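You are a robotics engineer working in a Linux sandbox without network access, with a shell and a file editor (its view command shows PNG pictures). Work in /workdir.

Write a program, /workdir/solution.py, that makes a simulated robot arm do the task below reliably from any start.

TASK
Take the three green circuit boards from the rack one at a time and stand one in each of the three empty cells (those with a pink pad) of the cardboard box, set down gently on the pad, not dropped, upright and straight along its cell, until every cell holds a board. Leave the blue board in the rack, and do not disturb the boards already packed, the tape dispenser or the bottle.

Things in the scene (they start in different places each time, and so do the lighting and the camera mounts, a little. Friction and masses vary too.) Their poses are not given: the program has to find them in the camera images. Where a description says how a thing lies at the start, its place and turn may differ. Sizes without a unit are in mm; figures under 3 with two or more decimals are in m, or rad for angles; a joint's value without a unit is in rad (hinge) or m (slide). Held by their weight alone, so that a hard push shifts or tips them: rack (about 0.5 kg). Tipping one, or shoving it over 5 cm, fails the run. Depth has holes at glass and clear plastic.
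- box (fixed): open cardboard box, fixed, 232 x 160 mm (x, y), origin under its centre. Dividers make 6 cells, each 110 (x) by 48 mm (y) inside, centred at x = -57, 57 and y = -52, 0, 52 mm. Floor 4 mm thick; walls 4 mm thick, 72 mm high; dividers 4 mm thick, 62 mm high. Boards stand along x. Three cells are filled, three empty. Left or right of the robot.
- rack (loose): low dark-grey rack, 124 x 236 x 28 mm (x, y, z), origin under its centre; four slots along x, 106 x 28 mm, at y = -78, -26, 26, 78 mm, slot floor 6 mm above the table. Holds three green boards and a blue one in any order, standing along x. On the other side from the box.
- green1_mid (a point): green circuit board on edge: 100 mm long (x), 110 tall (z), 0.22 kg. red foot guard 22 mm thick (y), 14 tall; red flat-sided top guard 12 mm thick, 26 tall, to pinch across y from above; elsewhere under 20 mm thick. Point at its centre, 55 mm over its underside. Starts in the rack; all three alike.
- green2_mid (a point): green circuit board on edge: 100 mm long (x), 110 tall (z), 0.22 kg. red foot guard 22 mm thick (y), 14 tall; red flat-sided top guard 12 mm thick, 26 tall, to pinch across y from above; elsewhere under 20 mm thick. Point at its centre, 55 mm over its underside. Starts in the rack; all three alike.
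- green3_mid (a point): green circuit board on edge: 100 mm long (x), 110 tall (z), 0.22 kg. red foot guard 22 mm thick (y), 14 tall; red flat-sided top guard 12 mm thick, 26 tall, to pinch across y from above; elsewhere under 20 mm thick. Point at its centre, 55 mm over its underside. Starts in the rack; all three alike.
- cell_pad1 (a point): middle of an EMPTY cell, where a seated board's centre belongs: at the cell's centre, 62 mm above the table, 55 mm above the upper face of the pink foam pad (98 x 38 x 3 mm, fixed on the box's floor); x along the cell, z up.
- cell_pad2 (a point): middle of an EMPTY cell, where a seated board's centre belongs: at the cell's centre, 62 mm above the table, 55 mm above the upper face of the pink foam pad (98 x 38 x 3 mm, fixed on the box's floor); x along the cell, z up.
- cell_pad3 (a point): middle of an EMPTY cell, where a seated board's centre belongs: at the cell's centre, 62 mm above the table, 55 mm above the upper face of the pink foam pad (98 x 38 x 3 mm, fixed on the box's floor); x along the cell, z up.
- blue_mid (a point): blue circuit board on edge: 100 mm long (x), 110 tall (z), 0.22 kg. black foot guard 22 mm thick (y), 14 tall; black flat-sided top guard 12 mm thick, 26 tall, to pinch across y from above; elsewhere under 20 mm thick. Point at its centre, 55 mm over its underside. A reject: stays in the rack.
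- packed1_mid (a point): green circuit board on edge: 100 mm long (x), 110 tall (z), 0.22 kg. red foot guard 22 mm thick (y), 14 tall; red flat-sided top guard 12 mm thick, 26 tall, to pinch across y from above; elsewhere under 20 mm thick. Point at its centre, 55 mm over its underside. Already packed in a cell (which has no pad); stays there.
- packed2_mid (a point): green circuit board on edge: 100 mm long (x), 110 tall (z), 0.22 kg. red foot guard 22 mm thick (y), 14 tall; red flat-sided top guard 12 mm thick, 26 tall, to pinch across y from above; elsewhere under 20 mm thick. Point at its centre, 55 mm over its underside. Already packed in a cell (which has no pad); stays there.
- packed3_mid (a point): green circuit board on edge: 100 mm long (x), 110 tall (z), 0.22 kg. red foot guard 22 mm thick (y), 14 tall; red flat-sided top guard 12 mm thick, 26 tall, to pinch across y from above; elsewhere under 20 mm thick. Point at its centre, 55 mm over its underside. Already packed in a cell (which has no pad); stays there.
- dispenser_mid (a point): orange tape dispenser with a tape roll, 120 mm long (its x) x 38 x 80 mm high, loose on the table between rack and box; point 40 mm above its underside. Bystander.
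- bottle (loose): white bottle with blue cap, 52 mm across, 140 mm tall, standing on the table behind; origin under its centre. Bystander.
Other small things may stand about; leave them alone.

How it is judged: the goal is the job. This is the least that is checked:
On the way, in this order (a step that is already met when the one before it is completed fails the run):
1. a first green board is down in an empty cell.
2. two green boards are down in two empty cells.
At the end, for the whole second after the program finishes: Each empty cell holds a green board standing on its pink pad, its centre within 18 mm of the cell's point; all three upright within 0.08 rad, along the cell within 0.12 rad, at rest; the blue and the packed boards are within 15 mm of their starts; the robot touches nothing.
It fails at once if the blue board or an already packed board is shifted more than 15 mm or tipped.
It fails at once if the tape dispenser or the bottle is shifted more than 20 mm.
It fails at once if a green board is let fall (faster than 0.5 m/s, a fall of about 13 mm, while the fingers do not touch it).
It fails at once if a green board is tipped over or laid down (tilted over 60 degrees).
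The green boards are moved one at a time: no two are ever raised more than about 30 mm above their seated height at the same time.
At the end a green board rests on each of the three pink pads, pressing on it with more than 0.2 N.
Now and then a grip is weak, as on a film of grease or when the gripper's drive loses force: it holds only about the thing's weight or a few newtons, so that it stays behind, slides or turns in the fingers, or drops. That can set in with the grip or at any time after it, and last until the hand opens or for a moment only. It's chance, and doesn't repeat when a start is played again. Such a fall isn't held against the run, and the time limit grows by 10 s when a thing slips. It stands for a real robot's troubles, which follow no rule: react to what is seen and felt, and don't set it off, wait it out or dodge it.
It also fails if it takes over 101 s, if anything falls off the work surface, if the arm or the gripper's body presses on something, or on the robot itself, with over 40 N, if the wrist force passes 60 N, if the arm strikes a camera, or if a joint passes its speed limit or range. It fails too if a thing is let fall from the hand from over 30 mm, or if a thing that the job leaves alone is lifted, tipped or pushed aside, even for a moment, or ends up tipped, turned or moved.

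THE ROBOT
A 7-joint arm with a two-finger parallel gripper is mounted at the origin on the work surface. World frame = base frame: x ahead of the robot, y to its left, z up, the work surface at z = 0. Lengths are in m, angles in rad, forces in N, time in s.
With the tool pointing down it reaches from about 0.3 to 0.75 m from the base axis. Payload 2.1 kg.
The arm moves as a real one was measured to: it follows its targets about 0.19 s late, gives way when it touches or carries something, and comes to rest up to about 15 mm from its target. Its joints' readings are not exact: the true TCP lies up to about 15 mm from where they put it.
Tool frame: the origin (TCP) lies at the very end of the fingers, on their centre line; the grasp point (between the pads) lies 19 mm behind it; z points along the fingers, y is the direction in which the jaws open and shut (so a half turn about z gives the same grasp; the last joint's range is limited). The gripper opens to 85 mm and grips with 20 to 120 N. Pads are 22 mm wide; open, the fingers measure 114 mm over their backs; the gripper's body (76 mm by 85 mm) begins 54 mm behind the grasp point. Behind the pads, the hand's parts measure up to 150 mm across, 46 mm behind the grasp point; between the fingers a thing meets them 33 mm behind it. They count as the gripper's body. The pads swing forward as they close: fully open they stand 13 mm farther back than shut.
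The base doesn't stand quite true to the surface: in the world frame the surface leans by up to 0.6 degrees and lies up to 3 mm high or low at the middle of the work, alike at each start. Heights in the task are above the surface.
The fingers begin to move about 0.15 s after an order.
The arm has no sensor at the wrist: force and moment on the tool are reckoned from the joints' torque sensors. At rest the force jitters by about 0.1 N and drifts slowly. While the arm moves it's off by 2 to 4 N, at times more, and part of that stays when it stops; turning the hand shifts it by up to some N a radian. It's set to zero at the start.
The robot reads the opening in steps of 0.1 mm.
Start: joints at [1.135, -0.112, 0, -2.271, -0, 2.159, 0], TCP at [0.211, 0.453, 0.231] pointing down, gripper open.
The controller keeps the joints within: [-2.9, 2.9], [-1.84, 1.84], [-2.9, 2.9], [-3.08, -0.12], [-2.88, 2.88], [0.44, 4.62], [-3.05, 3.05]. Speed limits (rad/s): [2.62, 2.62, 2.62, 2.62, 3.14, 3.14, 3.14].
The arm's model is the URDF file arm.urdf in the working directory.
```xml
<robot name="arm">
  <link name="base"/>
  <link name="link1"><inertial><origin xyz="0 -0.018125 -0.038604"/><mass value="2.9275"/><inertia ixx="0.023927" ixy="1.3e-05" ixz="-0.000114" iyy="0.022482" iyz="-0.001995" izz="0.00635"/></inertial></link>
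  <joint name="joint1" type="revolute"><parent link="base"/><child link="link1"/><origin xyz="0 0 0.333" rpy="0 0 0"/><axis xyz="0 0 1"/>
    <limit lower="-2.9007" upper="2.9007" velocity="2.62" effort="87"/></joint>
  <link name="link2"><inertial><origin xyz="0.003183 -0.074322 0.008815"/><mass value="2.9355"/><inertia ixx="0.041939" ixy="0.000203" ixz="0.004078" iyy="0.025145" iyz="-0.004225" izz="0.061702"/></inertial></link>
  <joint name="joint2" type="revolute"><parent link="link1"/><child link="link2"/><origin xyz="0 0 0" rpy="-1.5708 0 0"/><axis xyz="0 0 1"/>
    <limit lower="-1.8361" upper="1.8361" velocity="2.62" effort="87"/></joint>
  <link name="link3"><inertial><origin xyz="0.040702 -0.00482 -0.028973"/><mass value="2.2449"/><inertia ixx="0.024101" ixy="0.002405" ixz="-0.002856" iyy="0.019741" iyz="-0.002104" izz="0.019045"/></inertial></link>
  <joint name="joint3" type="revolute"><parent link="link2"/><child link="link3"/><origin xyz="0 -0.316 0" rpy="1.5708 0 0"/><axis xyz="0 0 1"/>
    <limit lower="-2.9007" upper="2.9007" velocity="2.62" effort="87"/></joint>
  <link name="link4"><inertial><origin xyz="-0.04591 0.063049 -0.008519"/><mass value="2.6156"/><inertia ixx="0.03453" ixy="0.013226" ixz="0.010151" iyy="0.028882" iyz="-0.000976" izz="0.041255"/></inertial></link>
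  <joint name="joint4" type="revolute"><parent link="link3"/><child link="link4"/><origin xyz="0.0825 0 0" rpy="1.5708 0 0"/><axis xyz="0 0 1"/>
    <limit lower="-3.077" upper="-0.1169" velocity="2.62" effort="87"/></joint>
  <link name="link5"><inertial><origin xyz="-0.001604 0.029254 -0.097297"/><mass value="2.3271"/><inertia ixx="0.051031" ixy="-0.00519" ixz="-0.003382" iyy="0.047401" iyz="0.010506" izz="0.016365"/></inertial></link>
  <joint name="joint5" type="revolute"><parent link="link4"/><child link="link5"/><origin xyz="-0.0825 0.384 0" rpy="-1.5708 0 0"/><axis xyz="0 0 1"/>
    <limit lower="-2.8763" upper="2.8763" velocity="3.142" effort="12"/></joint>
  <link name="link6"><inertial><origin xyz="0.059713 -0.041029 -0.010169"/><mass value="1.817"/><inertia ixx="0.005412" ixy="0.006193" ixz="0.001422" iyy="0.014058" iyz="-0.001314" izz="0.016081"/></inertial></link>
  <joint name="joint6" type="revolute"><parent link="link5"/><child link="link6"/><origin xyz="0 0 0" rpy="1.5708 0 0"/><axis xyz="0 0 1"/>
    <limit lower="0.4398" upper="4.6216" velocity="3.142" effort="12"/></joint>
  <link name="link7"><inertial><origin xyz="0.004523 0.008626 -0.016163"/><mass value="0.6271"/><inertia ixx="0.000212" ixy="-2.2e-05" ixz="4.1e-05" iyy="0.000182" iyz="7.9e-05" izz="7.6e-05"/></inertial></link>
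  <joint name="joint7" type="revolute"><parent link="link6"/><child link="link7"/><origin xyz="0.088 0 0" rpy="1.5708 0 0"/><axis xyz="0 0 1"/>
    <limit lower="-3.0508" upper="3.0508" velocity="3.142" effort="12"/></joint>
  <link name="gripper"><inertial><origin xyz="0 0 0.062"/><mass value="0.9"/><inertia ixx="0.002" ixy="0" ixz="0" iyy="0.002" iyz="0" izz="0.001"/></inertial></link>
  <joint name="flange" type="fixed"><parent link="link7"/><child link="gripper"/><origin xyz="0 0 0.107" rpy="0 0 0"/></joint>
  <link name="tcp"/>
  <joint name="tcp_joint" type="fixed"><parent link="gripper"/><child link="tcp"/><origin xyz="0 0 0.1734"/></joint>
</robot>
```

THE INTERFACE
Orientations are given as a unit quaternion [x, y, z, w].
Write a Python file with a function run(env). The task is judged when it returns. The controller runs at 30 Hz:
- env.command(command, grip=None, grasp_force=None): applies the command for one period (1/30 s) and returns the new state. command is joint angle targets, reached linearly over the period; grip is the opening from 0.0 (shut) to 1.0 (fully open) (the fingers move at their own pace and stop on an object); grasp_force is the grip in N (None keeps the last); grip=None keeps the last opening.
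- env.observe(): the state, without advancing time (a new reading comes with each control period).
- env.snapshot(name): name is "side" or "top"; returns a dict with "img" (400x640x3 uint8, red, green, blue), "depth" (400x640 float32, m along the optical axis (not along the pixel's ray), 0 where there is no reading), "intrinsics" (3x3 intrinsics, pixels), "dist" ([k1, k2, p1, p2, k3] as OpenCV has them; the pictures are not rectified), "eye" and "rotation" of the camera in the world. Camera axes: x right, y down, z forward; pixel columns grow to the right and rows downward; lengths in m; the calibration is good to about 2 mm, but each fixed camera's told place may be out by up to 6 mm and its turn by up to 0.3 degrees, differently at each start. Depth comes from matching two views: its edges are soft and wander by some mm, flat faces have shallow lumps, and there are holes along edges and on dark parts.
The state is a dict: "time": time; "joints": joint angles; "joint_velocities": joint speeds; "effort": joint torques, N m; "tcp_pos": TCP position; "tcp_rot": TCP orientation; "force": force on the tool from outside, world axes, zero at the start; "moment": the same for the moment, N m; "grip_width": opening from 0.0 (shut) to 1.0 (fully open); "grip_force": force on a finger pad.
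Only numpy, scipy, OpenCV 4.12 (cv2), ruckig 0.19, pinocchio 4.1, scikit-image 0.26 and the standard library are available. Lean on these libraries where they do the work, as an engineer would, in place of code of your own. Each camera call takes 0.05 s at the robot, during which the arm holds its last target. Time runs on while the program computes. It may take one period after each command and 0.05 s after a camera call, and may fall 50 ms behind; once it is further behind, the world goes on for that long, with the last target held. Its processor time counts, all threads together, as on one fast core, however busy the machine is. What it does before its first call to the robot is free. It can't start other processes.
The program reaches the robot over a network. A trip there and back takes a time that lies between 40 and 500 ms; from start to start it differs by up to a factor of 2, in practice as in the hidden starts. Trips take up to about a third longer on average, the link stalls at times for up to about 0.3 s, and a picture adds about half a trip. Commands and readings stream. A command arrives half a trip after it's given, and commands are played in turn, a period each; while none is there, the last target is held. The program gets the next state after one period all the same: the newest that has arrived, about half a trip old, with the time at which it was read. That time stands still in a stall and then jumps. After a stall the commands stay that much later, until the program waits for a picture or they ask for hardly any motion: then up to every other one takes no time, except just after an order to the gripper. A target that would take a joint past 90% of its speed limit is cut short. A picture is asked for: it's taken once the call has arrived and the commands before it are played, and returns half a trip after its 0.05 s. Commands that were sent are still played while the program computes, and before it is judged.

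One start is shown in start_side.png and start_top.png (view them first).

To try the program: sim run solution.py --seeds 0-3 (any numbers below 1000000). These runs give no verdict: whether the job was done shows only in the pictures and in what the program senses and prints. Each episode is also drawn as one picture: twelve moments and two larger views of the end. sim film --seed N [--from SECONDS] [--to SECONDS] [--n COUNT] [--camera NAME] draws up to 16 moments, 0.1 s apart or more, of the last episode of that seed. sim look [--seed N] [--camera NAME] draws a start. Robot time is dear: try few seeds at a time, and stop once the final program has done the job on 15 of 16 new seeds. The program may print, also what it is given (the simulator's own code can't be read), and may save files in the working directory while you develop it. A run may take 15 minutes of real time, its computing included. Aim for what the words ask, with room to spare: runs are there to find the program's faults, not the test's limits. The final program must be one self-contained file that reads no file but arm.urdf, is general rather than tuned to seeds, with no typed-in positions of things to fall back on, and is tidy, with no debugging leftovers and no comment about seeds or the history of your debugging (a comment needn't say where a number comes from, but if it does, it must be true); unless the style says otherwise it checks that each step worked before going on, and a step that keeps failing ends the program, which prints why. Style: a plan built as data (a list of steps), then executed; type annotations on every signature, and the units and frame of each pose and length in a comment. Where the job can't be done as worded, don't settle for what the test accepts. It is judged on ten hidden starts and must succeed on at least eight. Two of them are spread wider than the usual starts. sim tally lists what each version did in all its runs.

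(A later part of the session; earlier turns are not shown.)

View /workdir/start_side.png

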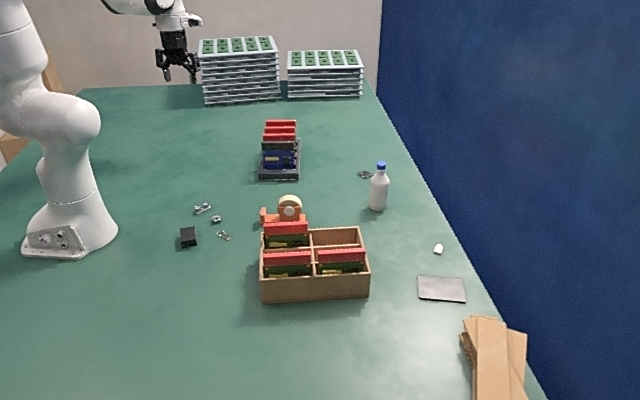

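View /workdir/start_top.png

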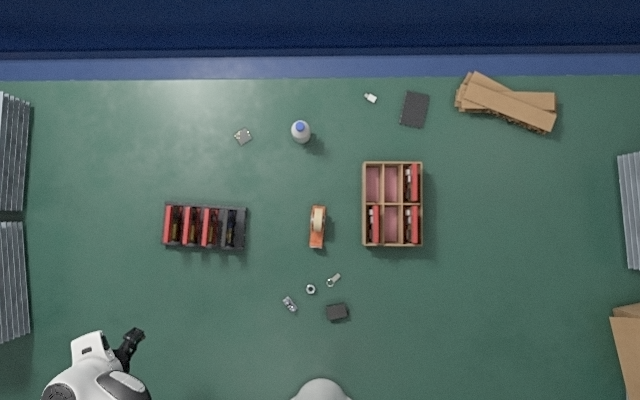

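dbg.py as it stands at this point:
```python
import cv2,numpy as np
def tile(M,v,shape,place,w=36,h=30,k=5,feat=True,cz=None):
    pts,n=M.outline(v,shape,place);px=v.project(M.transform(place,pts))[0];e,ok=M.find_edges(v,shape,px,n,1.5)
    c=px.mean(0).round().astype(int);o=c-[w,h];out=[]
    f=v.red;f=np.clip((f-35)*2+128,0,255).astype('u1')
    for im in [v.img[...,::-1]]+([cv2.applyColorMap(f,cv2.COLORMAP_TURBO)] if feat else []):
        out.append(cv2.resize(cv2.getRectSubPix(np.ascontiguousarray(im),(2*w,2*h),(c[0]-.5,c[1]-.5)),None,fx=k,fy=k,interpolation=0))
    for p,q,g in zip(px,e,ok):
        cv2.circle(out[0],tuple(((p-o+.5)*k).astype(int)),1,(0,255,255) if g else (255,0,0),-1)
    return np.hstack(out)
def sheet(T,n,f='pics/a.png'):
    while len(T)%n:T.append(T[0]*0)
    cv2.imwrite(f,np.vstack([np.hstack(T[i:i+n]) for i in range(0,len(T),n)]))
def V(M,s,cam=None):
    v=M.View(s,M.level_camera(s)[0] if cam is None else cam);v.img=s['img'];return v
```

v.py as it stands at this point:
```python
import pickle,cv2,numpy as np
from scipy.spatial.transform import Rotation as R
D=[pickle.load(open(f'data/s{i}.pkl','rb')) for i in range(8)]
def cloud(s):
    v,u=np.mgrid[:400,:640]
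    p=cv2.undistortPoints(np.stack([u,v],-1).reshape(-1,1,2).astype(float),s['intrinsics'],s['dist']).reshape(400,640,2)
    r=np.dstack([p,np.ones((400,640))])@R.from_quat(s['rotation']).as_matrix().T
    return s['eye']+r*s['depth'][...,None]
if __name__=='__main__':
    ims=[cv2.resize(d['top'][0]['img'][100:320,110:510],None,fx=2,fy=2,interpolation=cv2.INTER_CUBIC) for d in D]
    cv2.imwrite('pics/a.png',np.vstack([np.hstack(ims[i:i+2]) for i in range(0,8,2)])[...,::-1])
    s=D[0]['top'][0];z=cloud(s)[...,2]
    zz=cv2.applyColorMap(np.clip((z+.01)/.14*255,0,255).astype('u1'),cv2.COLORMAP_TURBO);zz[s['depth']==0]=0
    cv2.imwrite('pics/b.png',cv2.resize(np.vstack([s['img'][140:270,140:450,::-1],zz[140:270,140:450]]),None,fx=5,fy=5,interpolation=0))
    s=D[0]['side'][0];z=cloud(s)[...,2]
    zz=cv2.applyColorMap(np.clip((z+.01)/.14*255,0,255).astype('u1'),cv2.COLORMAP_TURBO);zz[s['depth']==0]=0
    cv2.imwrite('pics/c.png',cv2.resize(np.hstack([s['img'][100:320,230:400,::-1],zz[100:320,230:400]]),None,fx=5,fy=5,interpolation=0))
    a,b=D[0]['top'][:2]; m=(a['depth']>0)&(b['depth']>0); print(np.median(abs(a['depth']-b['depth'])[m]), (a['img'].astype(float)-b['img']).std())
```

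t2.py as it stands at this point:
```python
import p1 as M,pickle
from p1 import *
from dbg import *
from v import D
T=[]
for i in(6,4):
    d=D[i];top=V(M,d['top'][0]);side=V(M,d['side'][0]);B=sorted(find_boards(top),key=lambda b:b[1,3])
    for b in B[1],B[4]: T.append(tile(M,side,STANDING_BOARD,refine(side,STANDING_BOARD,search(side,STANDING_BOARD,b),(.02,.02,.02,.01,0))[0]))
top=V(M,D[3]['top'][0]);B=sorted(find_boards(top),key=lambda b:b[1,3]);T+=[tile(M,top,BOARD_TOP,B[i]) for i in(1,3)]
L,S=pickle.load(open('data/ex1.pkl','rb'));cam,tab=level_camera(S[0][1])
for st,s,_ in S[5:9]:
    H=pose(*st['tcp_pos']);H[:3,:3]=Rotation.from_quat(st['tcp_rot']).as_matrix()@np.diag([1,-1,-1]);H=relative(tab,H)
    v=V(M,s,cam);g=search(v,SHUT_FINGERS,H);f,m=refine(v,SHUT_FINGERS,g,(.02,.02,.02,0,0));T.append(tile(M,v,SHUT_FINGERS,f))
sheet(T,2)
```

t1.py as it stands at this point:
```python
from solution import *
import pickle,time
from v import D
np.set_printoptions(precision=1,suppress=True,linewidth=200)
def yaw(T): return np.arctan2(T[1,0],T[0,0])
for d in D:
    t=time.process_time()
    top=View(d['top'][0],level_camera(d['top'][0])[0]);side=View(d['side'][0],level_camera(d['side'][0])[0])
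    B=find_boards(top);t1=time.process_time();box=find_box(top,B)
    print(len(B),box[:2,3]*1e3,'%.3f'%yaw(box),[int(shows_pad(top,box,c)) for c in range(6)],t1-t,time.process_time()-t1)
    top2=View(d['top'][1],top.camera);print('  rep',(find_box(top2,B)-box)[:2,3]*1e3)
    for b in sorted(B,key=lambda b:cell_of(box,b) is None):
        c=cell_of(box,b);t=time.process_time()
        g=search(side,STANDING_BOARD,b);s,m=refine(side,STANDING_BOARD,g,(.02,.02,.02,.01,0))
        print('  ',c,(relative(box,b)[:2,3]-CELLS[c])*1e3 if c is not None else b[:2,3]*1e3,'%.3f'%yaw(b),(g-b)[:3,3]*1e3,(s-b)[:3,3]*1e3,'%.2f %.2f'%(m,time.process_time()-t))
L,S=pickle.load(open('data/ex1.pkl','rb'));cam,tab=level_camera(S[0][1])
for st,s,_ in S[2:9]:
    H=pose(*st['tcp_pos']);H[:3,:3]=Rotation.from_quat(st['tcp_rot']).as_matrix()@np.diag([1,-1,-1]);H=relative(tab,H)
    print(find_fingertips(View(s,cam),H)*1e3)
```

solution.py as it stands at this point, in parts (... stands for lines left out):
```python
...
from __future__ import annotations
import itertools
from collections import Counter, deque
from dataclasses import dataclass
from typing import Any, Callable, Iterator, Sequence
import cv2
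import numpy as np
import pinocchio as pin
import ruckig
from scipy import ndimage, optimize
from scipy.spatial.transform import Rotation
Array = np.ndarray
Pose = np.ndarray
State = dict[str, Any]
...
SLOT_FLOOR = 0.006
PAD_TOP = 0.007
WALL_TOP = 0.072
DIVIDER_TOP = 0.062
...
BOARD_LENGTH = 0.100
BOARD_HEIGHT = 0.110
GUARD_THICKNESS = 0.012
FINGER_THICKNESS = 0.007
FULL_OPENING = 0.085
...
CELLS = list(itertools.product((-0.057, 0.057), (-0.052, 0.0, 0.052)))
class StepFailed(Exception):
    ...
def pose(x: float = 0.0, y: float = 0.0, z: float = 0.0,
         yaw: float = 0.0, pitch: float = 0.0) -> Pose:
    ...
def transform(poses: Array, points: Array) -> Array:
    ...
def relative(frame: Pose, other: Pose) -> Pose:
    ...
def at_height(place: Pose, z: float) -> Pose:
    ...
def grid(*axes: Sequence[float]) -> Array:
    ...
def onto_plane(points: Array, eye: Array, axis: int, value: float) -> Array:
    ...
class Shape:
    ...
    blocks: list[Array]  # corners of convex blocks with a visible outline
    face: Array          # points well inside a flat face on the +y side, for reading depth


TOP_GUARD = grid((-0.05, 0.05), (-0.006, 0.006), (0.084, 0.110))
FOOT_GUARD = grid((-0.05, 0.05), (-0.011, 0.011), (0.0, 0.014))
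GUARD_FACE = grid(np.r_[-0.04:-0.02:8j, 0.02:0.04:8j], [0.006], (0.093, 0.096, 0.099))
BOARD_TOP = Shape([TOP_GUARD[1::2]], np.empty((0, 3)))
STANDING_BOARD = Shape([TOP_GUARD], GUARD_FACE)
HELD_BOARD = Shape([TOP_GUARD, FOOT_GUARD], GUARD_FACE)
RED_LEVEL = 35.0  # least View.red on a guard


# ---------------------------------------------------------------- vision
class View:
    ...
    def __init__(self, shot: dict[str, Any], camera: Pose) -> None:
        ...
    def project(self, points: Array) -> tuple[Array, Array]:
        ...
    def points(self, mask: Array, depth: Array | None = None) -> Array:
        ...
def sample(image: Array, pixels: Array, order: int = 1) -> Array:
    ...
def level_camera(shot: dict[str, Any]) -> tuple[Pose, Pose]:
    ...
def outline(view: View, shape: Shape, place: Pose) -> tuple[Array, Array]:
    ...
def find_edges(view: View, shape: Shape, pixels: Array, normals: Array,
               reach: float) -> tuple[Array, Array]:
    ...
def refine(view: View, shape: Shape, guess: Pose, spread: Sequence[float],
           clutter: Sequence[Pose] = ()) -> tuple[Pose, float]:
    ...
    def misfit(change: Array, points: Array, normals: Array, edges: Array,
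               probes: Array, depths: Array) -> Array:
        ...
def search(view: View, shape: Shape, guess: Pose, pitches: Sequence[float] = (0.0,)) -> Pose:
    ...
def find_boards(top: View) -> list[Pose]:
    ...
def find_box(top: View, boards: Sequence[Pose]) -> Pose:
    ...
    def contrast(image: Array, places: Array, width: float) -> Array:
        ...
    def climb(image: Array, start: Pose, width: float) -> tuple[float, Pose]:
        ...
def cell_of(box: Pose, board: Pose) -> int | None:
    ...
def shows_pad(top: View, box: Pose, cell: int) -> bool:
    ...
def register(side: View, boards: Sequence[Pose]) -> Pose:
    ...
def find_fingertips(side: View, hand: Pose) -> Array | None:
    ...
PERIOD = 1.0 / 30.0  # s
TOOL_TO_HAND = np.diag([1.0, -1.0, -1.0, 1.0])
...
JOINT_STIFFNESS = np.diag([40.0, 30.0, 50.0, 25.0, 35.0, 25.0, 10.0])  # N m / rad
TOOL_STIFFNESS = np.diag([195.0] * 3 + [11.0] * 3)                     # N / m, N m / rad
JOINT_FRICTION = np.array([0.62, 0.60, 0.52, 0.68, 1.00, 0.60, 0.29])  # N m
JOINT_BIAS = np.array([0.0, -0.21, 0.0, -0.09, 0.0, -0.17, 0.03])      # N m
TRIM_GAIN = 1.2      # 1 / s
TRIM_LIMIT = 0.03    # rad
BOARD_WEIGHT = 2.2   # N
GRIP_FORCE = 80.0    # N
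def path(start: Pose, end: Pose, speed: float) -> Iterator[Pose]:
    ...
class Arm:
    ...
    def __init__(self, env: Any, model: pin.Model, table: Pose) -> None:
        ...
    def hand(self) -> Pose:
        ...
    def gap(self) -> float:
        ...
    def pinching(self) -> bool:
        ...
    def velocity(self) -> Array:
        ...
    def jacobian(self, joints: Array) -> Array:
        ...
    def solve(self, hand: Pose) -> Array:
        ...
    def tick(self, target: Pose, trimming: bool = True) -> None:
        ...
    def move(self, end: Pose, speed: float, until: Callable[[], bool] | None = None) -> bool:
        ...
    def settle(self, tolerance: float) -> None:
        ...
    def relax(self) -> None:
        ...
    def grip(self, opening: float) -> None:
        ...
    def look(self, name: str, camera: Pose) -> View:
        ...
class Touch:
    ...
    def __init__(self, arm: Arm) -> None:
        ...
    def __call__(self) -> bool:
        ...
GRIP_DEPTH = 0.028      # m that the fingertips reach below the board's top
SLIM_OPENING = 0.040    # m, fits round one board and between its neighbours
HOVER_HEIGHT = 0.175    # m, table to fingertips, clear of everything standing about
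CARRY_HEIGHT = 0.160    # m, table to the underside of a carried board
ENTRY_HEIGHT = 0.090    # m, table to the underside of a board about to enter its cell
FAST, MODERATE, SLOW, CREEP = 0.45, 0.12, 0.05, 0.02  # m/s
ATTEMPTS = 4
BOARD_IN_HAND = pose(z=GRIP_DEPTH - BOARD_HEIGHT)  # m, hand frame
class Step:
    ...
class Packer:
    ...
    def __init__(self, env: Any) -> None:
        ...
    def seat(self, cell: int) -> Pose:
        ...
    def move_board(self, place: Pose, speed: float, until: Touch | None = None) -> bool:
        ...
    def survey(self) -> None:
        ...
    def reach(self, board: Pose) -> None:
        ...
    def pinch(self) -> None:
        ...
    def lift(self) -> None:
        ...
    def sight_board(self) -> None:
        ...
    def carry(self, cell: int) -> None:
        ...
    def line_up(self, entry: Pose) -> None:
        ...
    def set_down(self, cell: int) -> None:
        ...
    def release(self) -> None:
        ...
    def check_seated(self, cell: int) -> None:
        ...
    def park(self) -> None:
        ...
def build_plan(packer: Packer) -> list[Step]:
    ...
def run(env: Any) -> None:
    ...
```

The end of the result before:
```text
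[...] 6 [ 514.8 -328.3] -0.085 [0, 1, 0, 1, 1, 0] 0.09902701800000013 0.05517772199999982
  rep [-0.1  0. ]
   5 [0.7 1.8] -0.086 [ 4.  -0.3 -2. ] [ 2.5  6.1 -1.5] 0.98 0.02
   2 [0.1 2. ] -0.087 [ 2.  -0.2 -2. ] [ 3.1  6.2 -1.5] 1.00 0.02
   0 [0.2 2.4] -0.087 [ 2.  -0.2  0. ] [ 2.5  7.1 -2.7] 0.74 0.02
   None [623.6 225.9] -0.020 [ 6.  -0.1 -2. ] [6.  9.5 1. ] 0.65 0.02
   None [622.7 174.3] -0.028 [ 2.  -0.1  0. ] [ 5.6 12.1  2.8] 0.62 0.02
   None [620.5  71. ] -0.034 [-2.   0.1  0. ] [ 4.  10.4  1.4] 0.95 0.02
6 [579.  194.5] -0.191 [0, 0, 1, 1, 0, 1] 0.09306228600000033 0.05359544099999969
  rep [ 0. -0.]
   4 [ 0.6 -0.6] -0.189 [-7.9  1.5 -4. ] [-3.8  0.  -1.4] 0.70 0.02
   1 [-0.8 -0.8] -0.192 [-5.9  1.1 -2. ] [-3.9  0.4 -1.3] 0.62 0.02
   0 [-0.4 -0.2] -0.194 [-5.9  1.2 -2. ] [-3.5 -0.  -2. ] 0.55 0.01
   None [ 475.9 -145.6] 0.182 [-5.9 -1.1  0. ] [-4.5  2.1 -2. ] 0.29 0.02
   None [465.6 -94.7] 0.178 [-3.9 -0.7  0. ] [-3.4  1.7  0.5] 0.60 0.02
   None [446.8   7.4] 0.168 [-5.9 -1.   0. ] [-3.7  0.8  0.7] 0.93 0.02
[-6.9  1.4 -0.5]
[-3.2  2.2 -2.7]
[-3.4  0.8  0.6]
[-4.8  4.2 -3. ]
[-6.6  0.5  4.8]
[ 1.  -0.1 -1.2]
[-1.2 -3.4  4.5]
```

```bash
cd /workdir; cat > t2.py <<'E'
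import solution as M,pickle
from solution import *
from dbg import *
from v import D
top=V(M,D[3]['top'][0]);T=[];r0=M.refine
def rf(v,s,g,*a):
    r=r0(v,s,g,*a);print(g[:2,3],r[0][:2,3],r[1]);T.append(tile(M,v,s,r[0]));return r
M.refine=rf;find_boards(top);sheet(T,2)
E
python t2.py
```

View /workdir/pics/a.png

```text
[0.53607609 0.28514805] [0.53748603 0.28498561] 0.9117647058823529
[ 0.49694519 -0.2703686 ] [ 0.49729452 -0.26990705] 1.0
[ 0.47991162 -0.31859649] [ 0.48075233 -0.31838775] 0.7941176470588235
[ 0.46453665 -0.36716775] [ 0.46409501 -0.36742949] 0.2647058823529412
[0.43084291 0.17523349] [0.42939988 0.17561525] 1.0
[0.42695202 0.22655577] [0.42627205 0.22700473] 1.0
```

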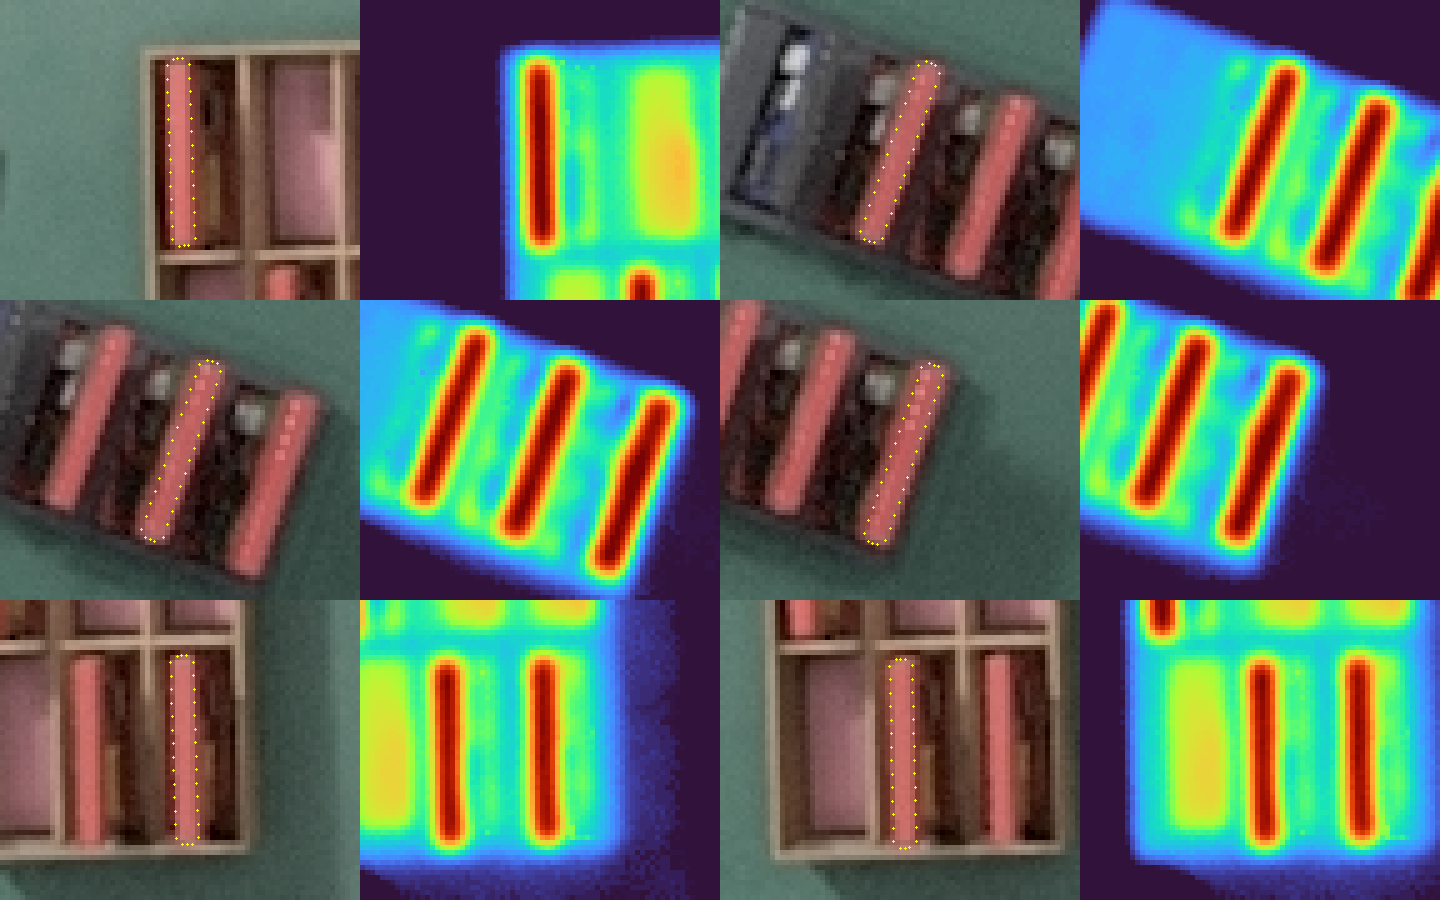

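```bash
cd /workdir; sed -i 's/Shape(\[TOP_GUARD\[1::2\]\]/Shape([TOP_GUARD]/; s/BOARD_TOP/BOARD_FROM_ABOVE/' solution.py; rm p1.py p2.py; OMP_NUM_THREADS=1 python t1.py | grep -v rep | head -42; cat solution.py wrap.py > dev.py; sim run dev.py --seeds 0-1
```

```text
6 [ 552.4 -167.3] -0.345 [1, 0, 1, 0, 1, 0] 0.11786314600000003 0.047165628000000015
   5 [ 0.3 -1.1] -0.343 [-3.8  1.3 -2. ] [-5.4  0.6 -2.4] 0.75 0.02
   3 [ 1.6 -1.5] -0.350 [-7.5  2.7  0. ] [-5.2 -0.  -1.2] 0.65 0.01
   1 [-1.6 -1.9] -0.348 [-3.8  1.4  0. ] [-2.2 -1.8 -1.2] 0.92 0.02
   None [652.2 310.1] 0.659 [-6.3 -4.9  2. ] [-8.4 -1.9  0.2] 0.78 0.01
   None [587.  391.4] 0.667 [-3.1 -2.5 -4. ] [-5.9 -8.6  3.7] 0.47 0.01
   None [554.2 431.4] 0.678 [-3.1 -2.5 -2. ] [-6.1 -6.2  2. ] 0.72 0.02
6 [615.4 189. ] 0.313 [1, 1, 1, 1, 1, 1] 0.10134033899999995 0.04703198799999997
   3 [1.  1.5] 0.304 [ 5.7  1.8 -4. ] [  5.1 -17.8  -0.7] 0.95 0.02
   1 [1.1 1.7] 0.294 [ 5.7  1.7 -4. ] [  6.1 -16.7  -1.6] 0.71 0.02
   2 [-0.7  1.7] 0.303 [ 5.7  1.8 -4. ] [  8.5 -17.4  -1.1] 0.61 0.02
   None [ 499.7 -117.7] -0.378 [ 7.4 -3.  -2. ] [  6.1 -13.   -1. ] 0.69 0.01
   None [ 462.1 -214.3] -0.367 [ 9.3 -3.6 -2. ] [  5.9 -12.8  -0. ] 0.86 0.02
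   None [ 442.9 -262.9] -0.373 [ 5.6 -2.2  0. ] [  6.2 -13.7  -0.8] 0.56 0.02
6 [ 571.7 -226.2] -0.285 [0, 0, 0, 1, 1, 1] 0.08176206099999983 0.04668275799999999
   2 [-1.1 -1.4] -0.287 [-3.8  1.1 -4. ] [-0.1  4.3 -1.4] 0.75 0.02
   1 [-2.3 -1.1] -0.292 [-3.8  1.1 -2. ] [ 1.4  3.5 -2.1] 0.81 0.01
   0 [-1.1 -1.8] -0.293 [-3.8  1.2 -2. ] [-0.2  4.2 -2.3] 0.82 0.01
   None [475.2 247.3] -0.301 [-3.8  1.2 -2. ] [-2.8  1.7 -0.1] 0.55 0.01
   None [460.3 197.2] -0.303 [-7.6  2.4  0. ] [-3.6  2.1 -0.6] 0.42 0.01
   None [444.6 147.4] -0.308 [-7.6  2.4  0. ] [-3.2  2.9  0.7] 0.33 0.01
6 [483.3 231. ] 0.058 [1, 1, 1, 1, 1, 1] 0.08186117199999998 0.047918408000000134
   5 [0.4 2.1] 0.043 [-2.  -0.1 -6. ] [ 2.1  7.2 -1.8] 0.88 0.01
   0 [-0.3  1.5] 0.058 [ 0.  0. -2.] [ 1.9  6.4 -1.3] 0.48 0.01
   1 [-0.4  1.3] 0.050 [ 2.   0.1 -4. ] [ 2.   4.6 -0.2] 0.62 0.01
   None [ 496.6 -272.4] -0.322 [-1.9  0.6  0. ] [1.6 8.7 0.4] 0.92 0.02
   None [ 479.8 -321.4] -0.324 [-1.9  0.6  0. ] [2.3 7.1 0.7] 0.90 0.02
   None [ 463.5 -371.2] -0.321 [-1.9  0.6  4. ] [1.9 6.8 0.9] 0.54 0.02
6 [ 539.3 -211.2] -0.299 [1, 0, 1, 0, 0, 1] 0.098444588 0.047493468000000094
   4 [ 1.5 -0.8] -0.302 [-1.9  0.6 -2. ] [ 2.2  2.1 -1.5] 0.98 0.01
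   3 [ 1.  -1.8] -0.295 [ 0.  0. -2.] [ 2.4  2.1 -2. ] 0.98 0.01
   1 [-1.2 -0.9] -0.296 [ 3.8 -1.2 -2. ] [ 3.5 -1.2 -0.8] 0.98 0.01
   None [625.9 178.9] -0.317 [-3.8  1.2 -4. ] [-1.1 -2.5  1.2] 0.68 0.01
   None [610.5 129.3] -0.330 [-1.9  0.6  4. ] [-0.7 -2.1  0.3] 0.39 0.01
   None [593.8  80. ] -0.323 [0. 0. 0.] [ 0.  -3.3  2.8] 0.71 0.01
6 [594.2 173.9] -0.157 [0, 1, 1, 1, 0, 0] 0.0930673259999999 0.04388464599999997
   5 [-0.2  1.9] -0.162 [-3.9  0.6  2. ] [-2.1 -5.5 -0.3] 0.60 0.01
   4 [0.1 2. ] -0.166 [-2.   0.3 -2. ] [-0.3 -2.1 -2.1] 0.52 0.01
   0 [-0.9  1.5] -0.173 [ 0.  0. -4.] [ 0.5 -3.  -1.6] 0.83 0.01
   None [ 676.  -191.4] -0.510 [-1.7  1.  -2. ] [-0.1 -0.5  1. ] 0.90 0.01
   None [ 649.9 -236.4] -0.505 [-1.8  1.  -2. ] [ 1.6 -1.2 -0.3] 0.73 0.01
   None [ 625.7 -281.8] -0.508 [-1.7  1.   0. ] [-0.1 -0.1 -1.3] 0.60 0.01
seed 0: ran (15.8 s, 0.36 s of it while the program computed)
  peaks (forces smoothed over 0.04 s; joint_speed as a share of its limit): {'wrist_N': 3.08, 'joint_speed': 0.39}
  printed:
    0.8 survey racked 3 
    8.8 reach [6.6 5.4 8.4] [5.5 7.6 1.9] [ 4.7 10.5  0.2]
    9.4 pinch gap 11.0 F 79 moved [ 0.4 -0.   0.5] y0.000 p-0.001
    Could not carry the board to cell 2: the held board is not visible to the side camera.
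    Stopping: that step keeps failing.
    log 66335
seed 1: ran (70.61 s, 0.45 s of it while the program computed)
  peaks (forces smoothed over 0.04 s; joint_speed as a share of its limit): {'wrist_N': 5.48, 'joint_speed': 0.5}
  printed:
    1.0 survey racked 3 
    8.5 reach [-9.4  6.1  5. ] [-10.8   8.9   4. ] [-10.5   6.7   4.2]
    9.2 pinch gap 11.0 F 78 moved [ 0.  -0.7 -0.1] y-0.001 p-0.001
    14.2 sight_board held [ -4.2  21.1 -80.7] y0.004 p0.024 m0.62 err [  5.9  12.4 150.5] y0.002 p0.024
    17.7 sight_board held [ -5.4  20.  -80.2] y0.009 p0.023 m0.58 err [-1.9 -1.5 85.1] y0.005 p-0.002
    20.4 set_down [0.5 1.3 0.2] y0.001 p-0.001
    29.6 reach [-10.6   1.7  11.6] [-11.4   6.6   3.8] [-11.2   5.6   4.5]
    30.4 pinch gap 11.0 F 78 moved [ 0.2 -0.2 -0.1] y-0.000 p-0.001
    35.2 sight_board held [ -1.8  20.6 -77.7] y0.003 p0.012 m0.60 err [  8.8  12.9 153.6] y0.002 p0.012
    38.6 sight_board held [ -1.4  19.2 -76.4] y0.007 p-0.012 m0.58 err [-0.4 -4.2 86.1] y0.001 p-0.024
    41.5 set_down [ 1.3 -0.6  2.1] y-0.002 p-0.003
    50.2 reach [-10.5  -2.4  10.1] [-9.4 -6.8 16.4] [-10.8   3.    5.4]
    51.0 pinch gap 11.2 F 78 moved [ 0.4 -0.8  0.1] y-0.001 p-0.001
    55.4 sight_board held [ -2.3  18.4 -71.9] y0.004 p0.010 m0.43 err [  7.8  18.7 153.2] y0.005 p0.011
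    58.9 sight_board held [ -0.8  16.7 -70.8] y-0.009 p-0.011 m0.70 err [ 3.2 -2.  84.7] y-0.013 p-0.023
    60.9 sight_board held [ -1.   17.7 -72. ] y-0.012 p-0.003 m0.58 err [-1.2  0.2 81.1] y-0.004 p0.011
    63.6 set_down [ 0.5 -1.7  0.5] y-0.002 p-0.002
    69.1 survey racked 0 4 [ 1.5 -2.1 -1. ] y-0.027 p-0.000 | 5 [ 2.1 -0.3 -1. ] y-0.007 p-0.000 | 0 [-1.2 -5.6 -1. ] y-0.008 p-0.000
    Done: every cell holds a board.
    log 90929
seed 0 drawn, picture: /workdir/pics/film_13_0.png
seed 1 drawn, picture: /workdir/pics/film_13_1.png
2 run
```

View /workdir/pics/film_13_1.png

```bash
cd /workdir; cat > t4.py <<'E'
import solution as M,pickle,sys
from solution import *
from dbg import *
np.set_printoptions(precision=1,suppress=True,linewidth=200)
def hand(st,tab):
    H=pose(*st['tcp_pos']);H[:3,:3]=Rotation.from_quat(st['tcp_rot']).as_matrix()@np.diag([1,-1,-1]);return relative(tab,H)
if __name__=='__main__':
  T=[]
  for n in sys.argv[1:]:
    L,S,P,tab=pickle.load(open(f'data/r{n}.pkl','rb'))
    for tag,c,s,st,held in S:
        if tag!='sight_board':continue
        v=V(M,s,P['side_at_box']);H=hand(st,tab)
        g=search(v,HELD_BOARD,H@held,np.linspace(-.3,.3,13));b,m=refine(v,HELD_BOARD,g,(.01,.01,.01,.01,.05))
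        print(relative(H,g)[:3,3]*1e3,relative(H,b)[:3,3]*1e3,'%.3f %.2f'%(-relative(H,b)[2,0],m));T.append(tile(M,v,HELD_BOARD,b,40,48,4,False))
  sheet(T,6)
E
python t4.py 66335 90929
```

View /workdir/pics/a.png

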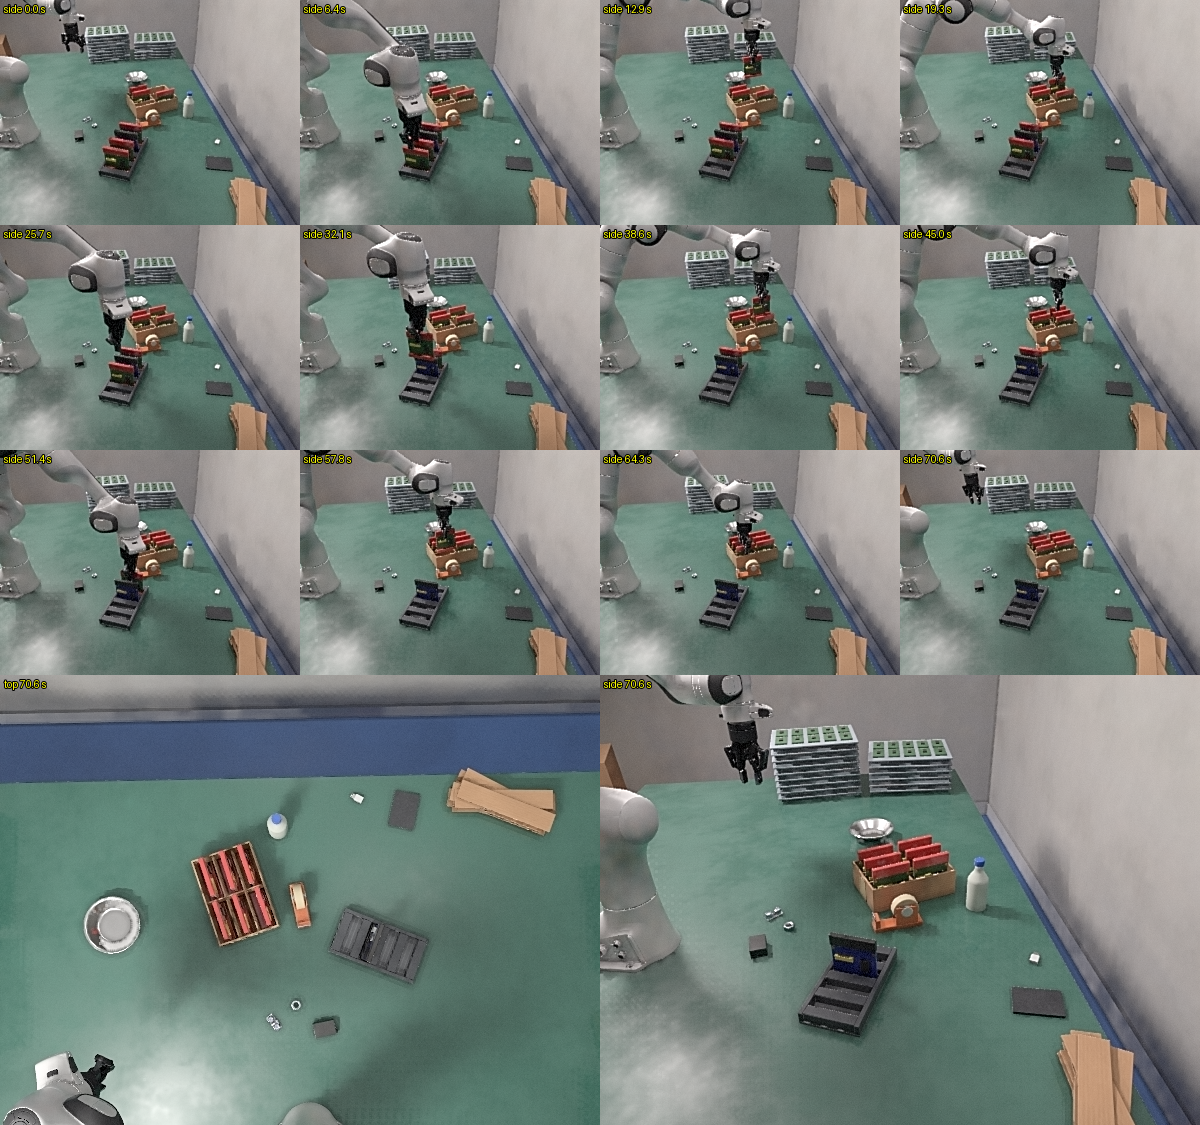

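```text
[  1.5   7.6 -78.1] [  2.8   6.4 -77.9] -0.011 0.24
[ -0.5   7.6 -80.1] [  2.6   6.7 -77.9] -0.007 0.26
[ -0.5   7.6 -80.1] [  2.1   7.  -77.8] -0.005 0.23
[ -0.5   7.6 -80.1] [  2.5   7.  -77.3] 0.000 0.26
[  1.5   6.7 -79.8] [ -4.2  21.1 -80.7] 0.024 0.62
[ -8.2  21.1 -80.7] [ -3.5  20.2 -80.1] 0.006 0.57
[  0.8   5.6 -77.5] [ -2.1  20.5 -77.8] 0.013 0.62
[  3.   20.6 -75.7] [ -3.4  19.7 -79.2] 0.019 0.38
[  1.5  -2.4 -71.9] [  1.5  19.3 -79.5] -0.021 0.29
[  1.7  18.4 -71.9] [ -0.9  16.9 -70.8] -0.015 0.51
[  3.2  16.7 -70.8] [ -0.6  18.2 -71.8] -0.014 0.53
```

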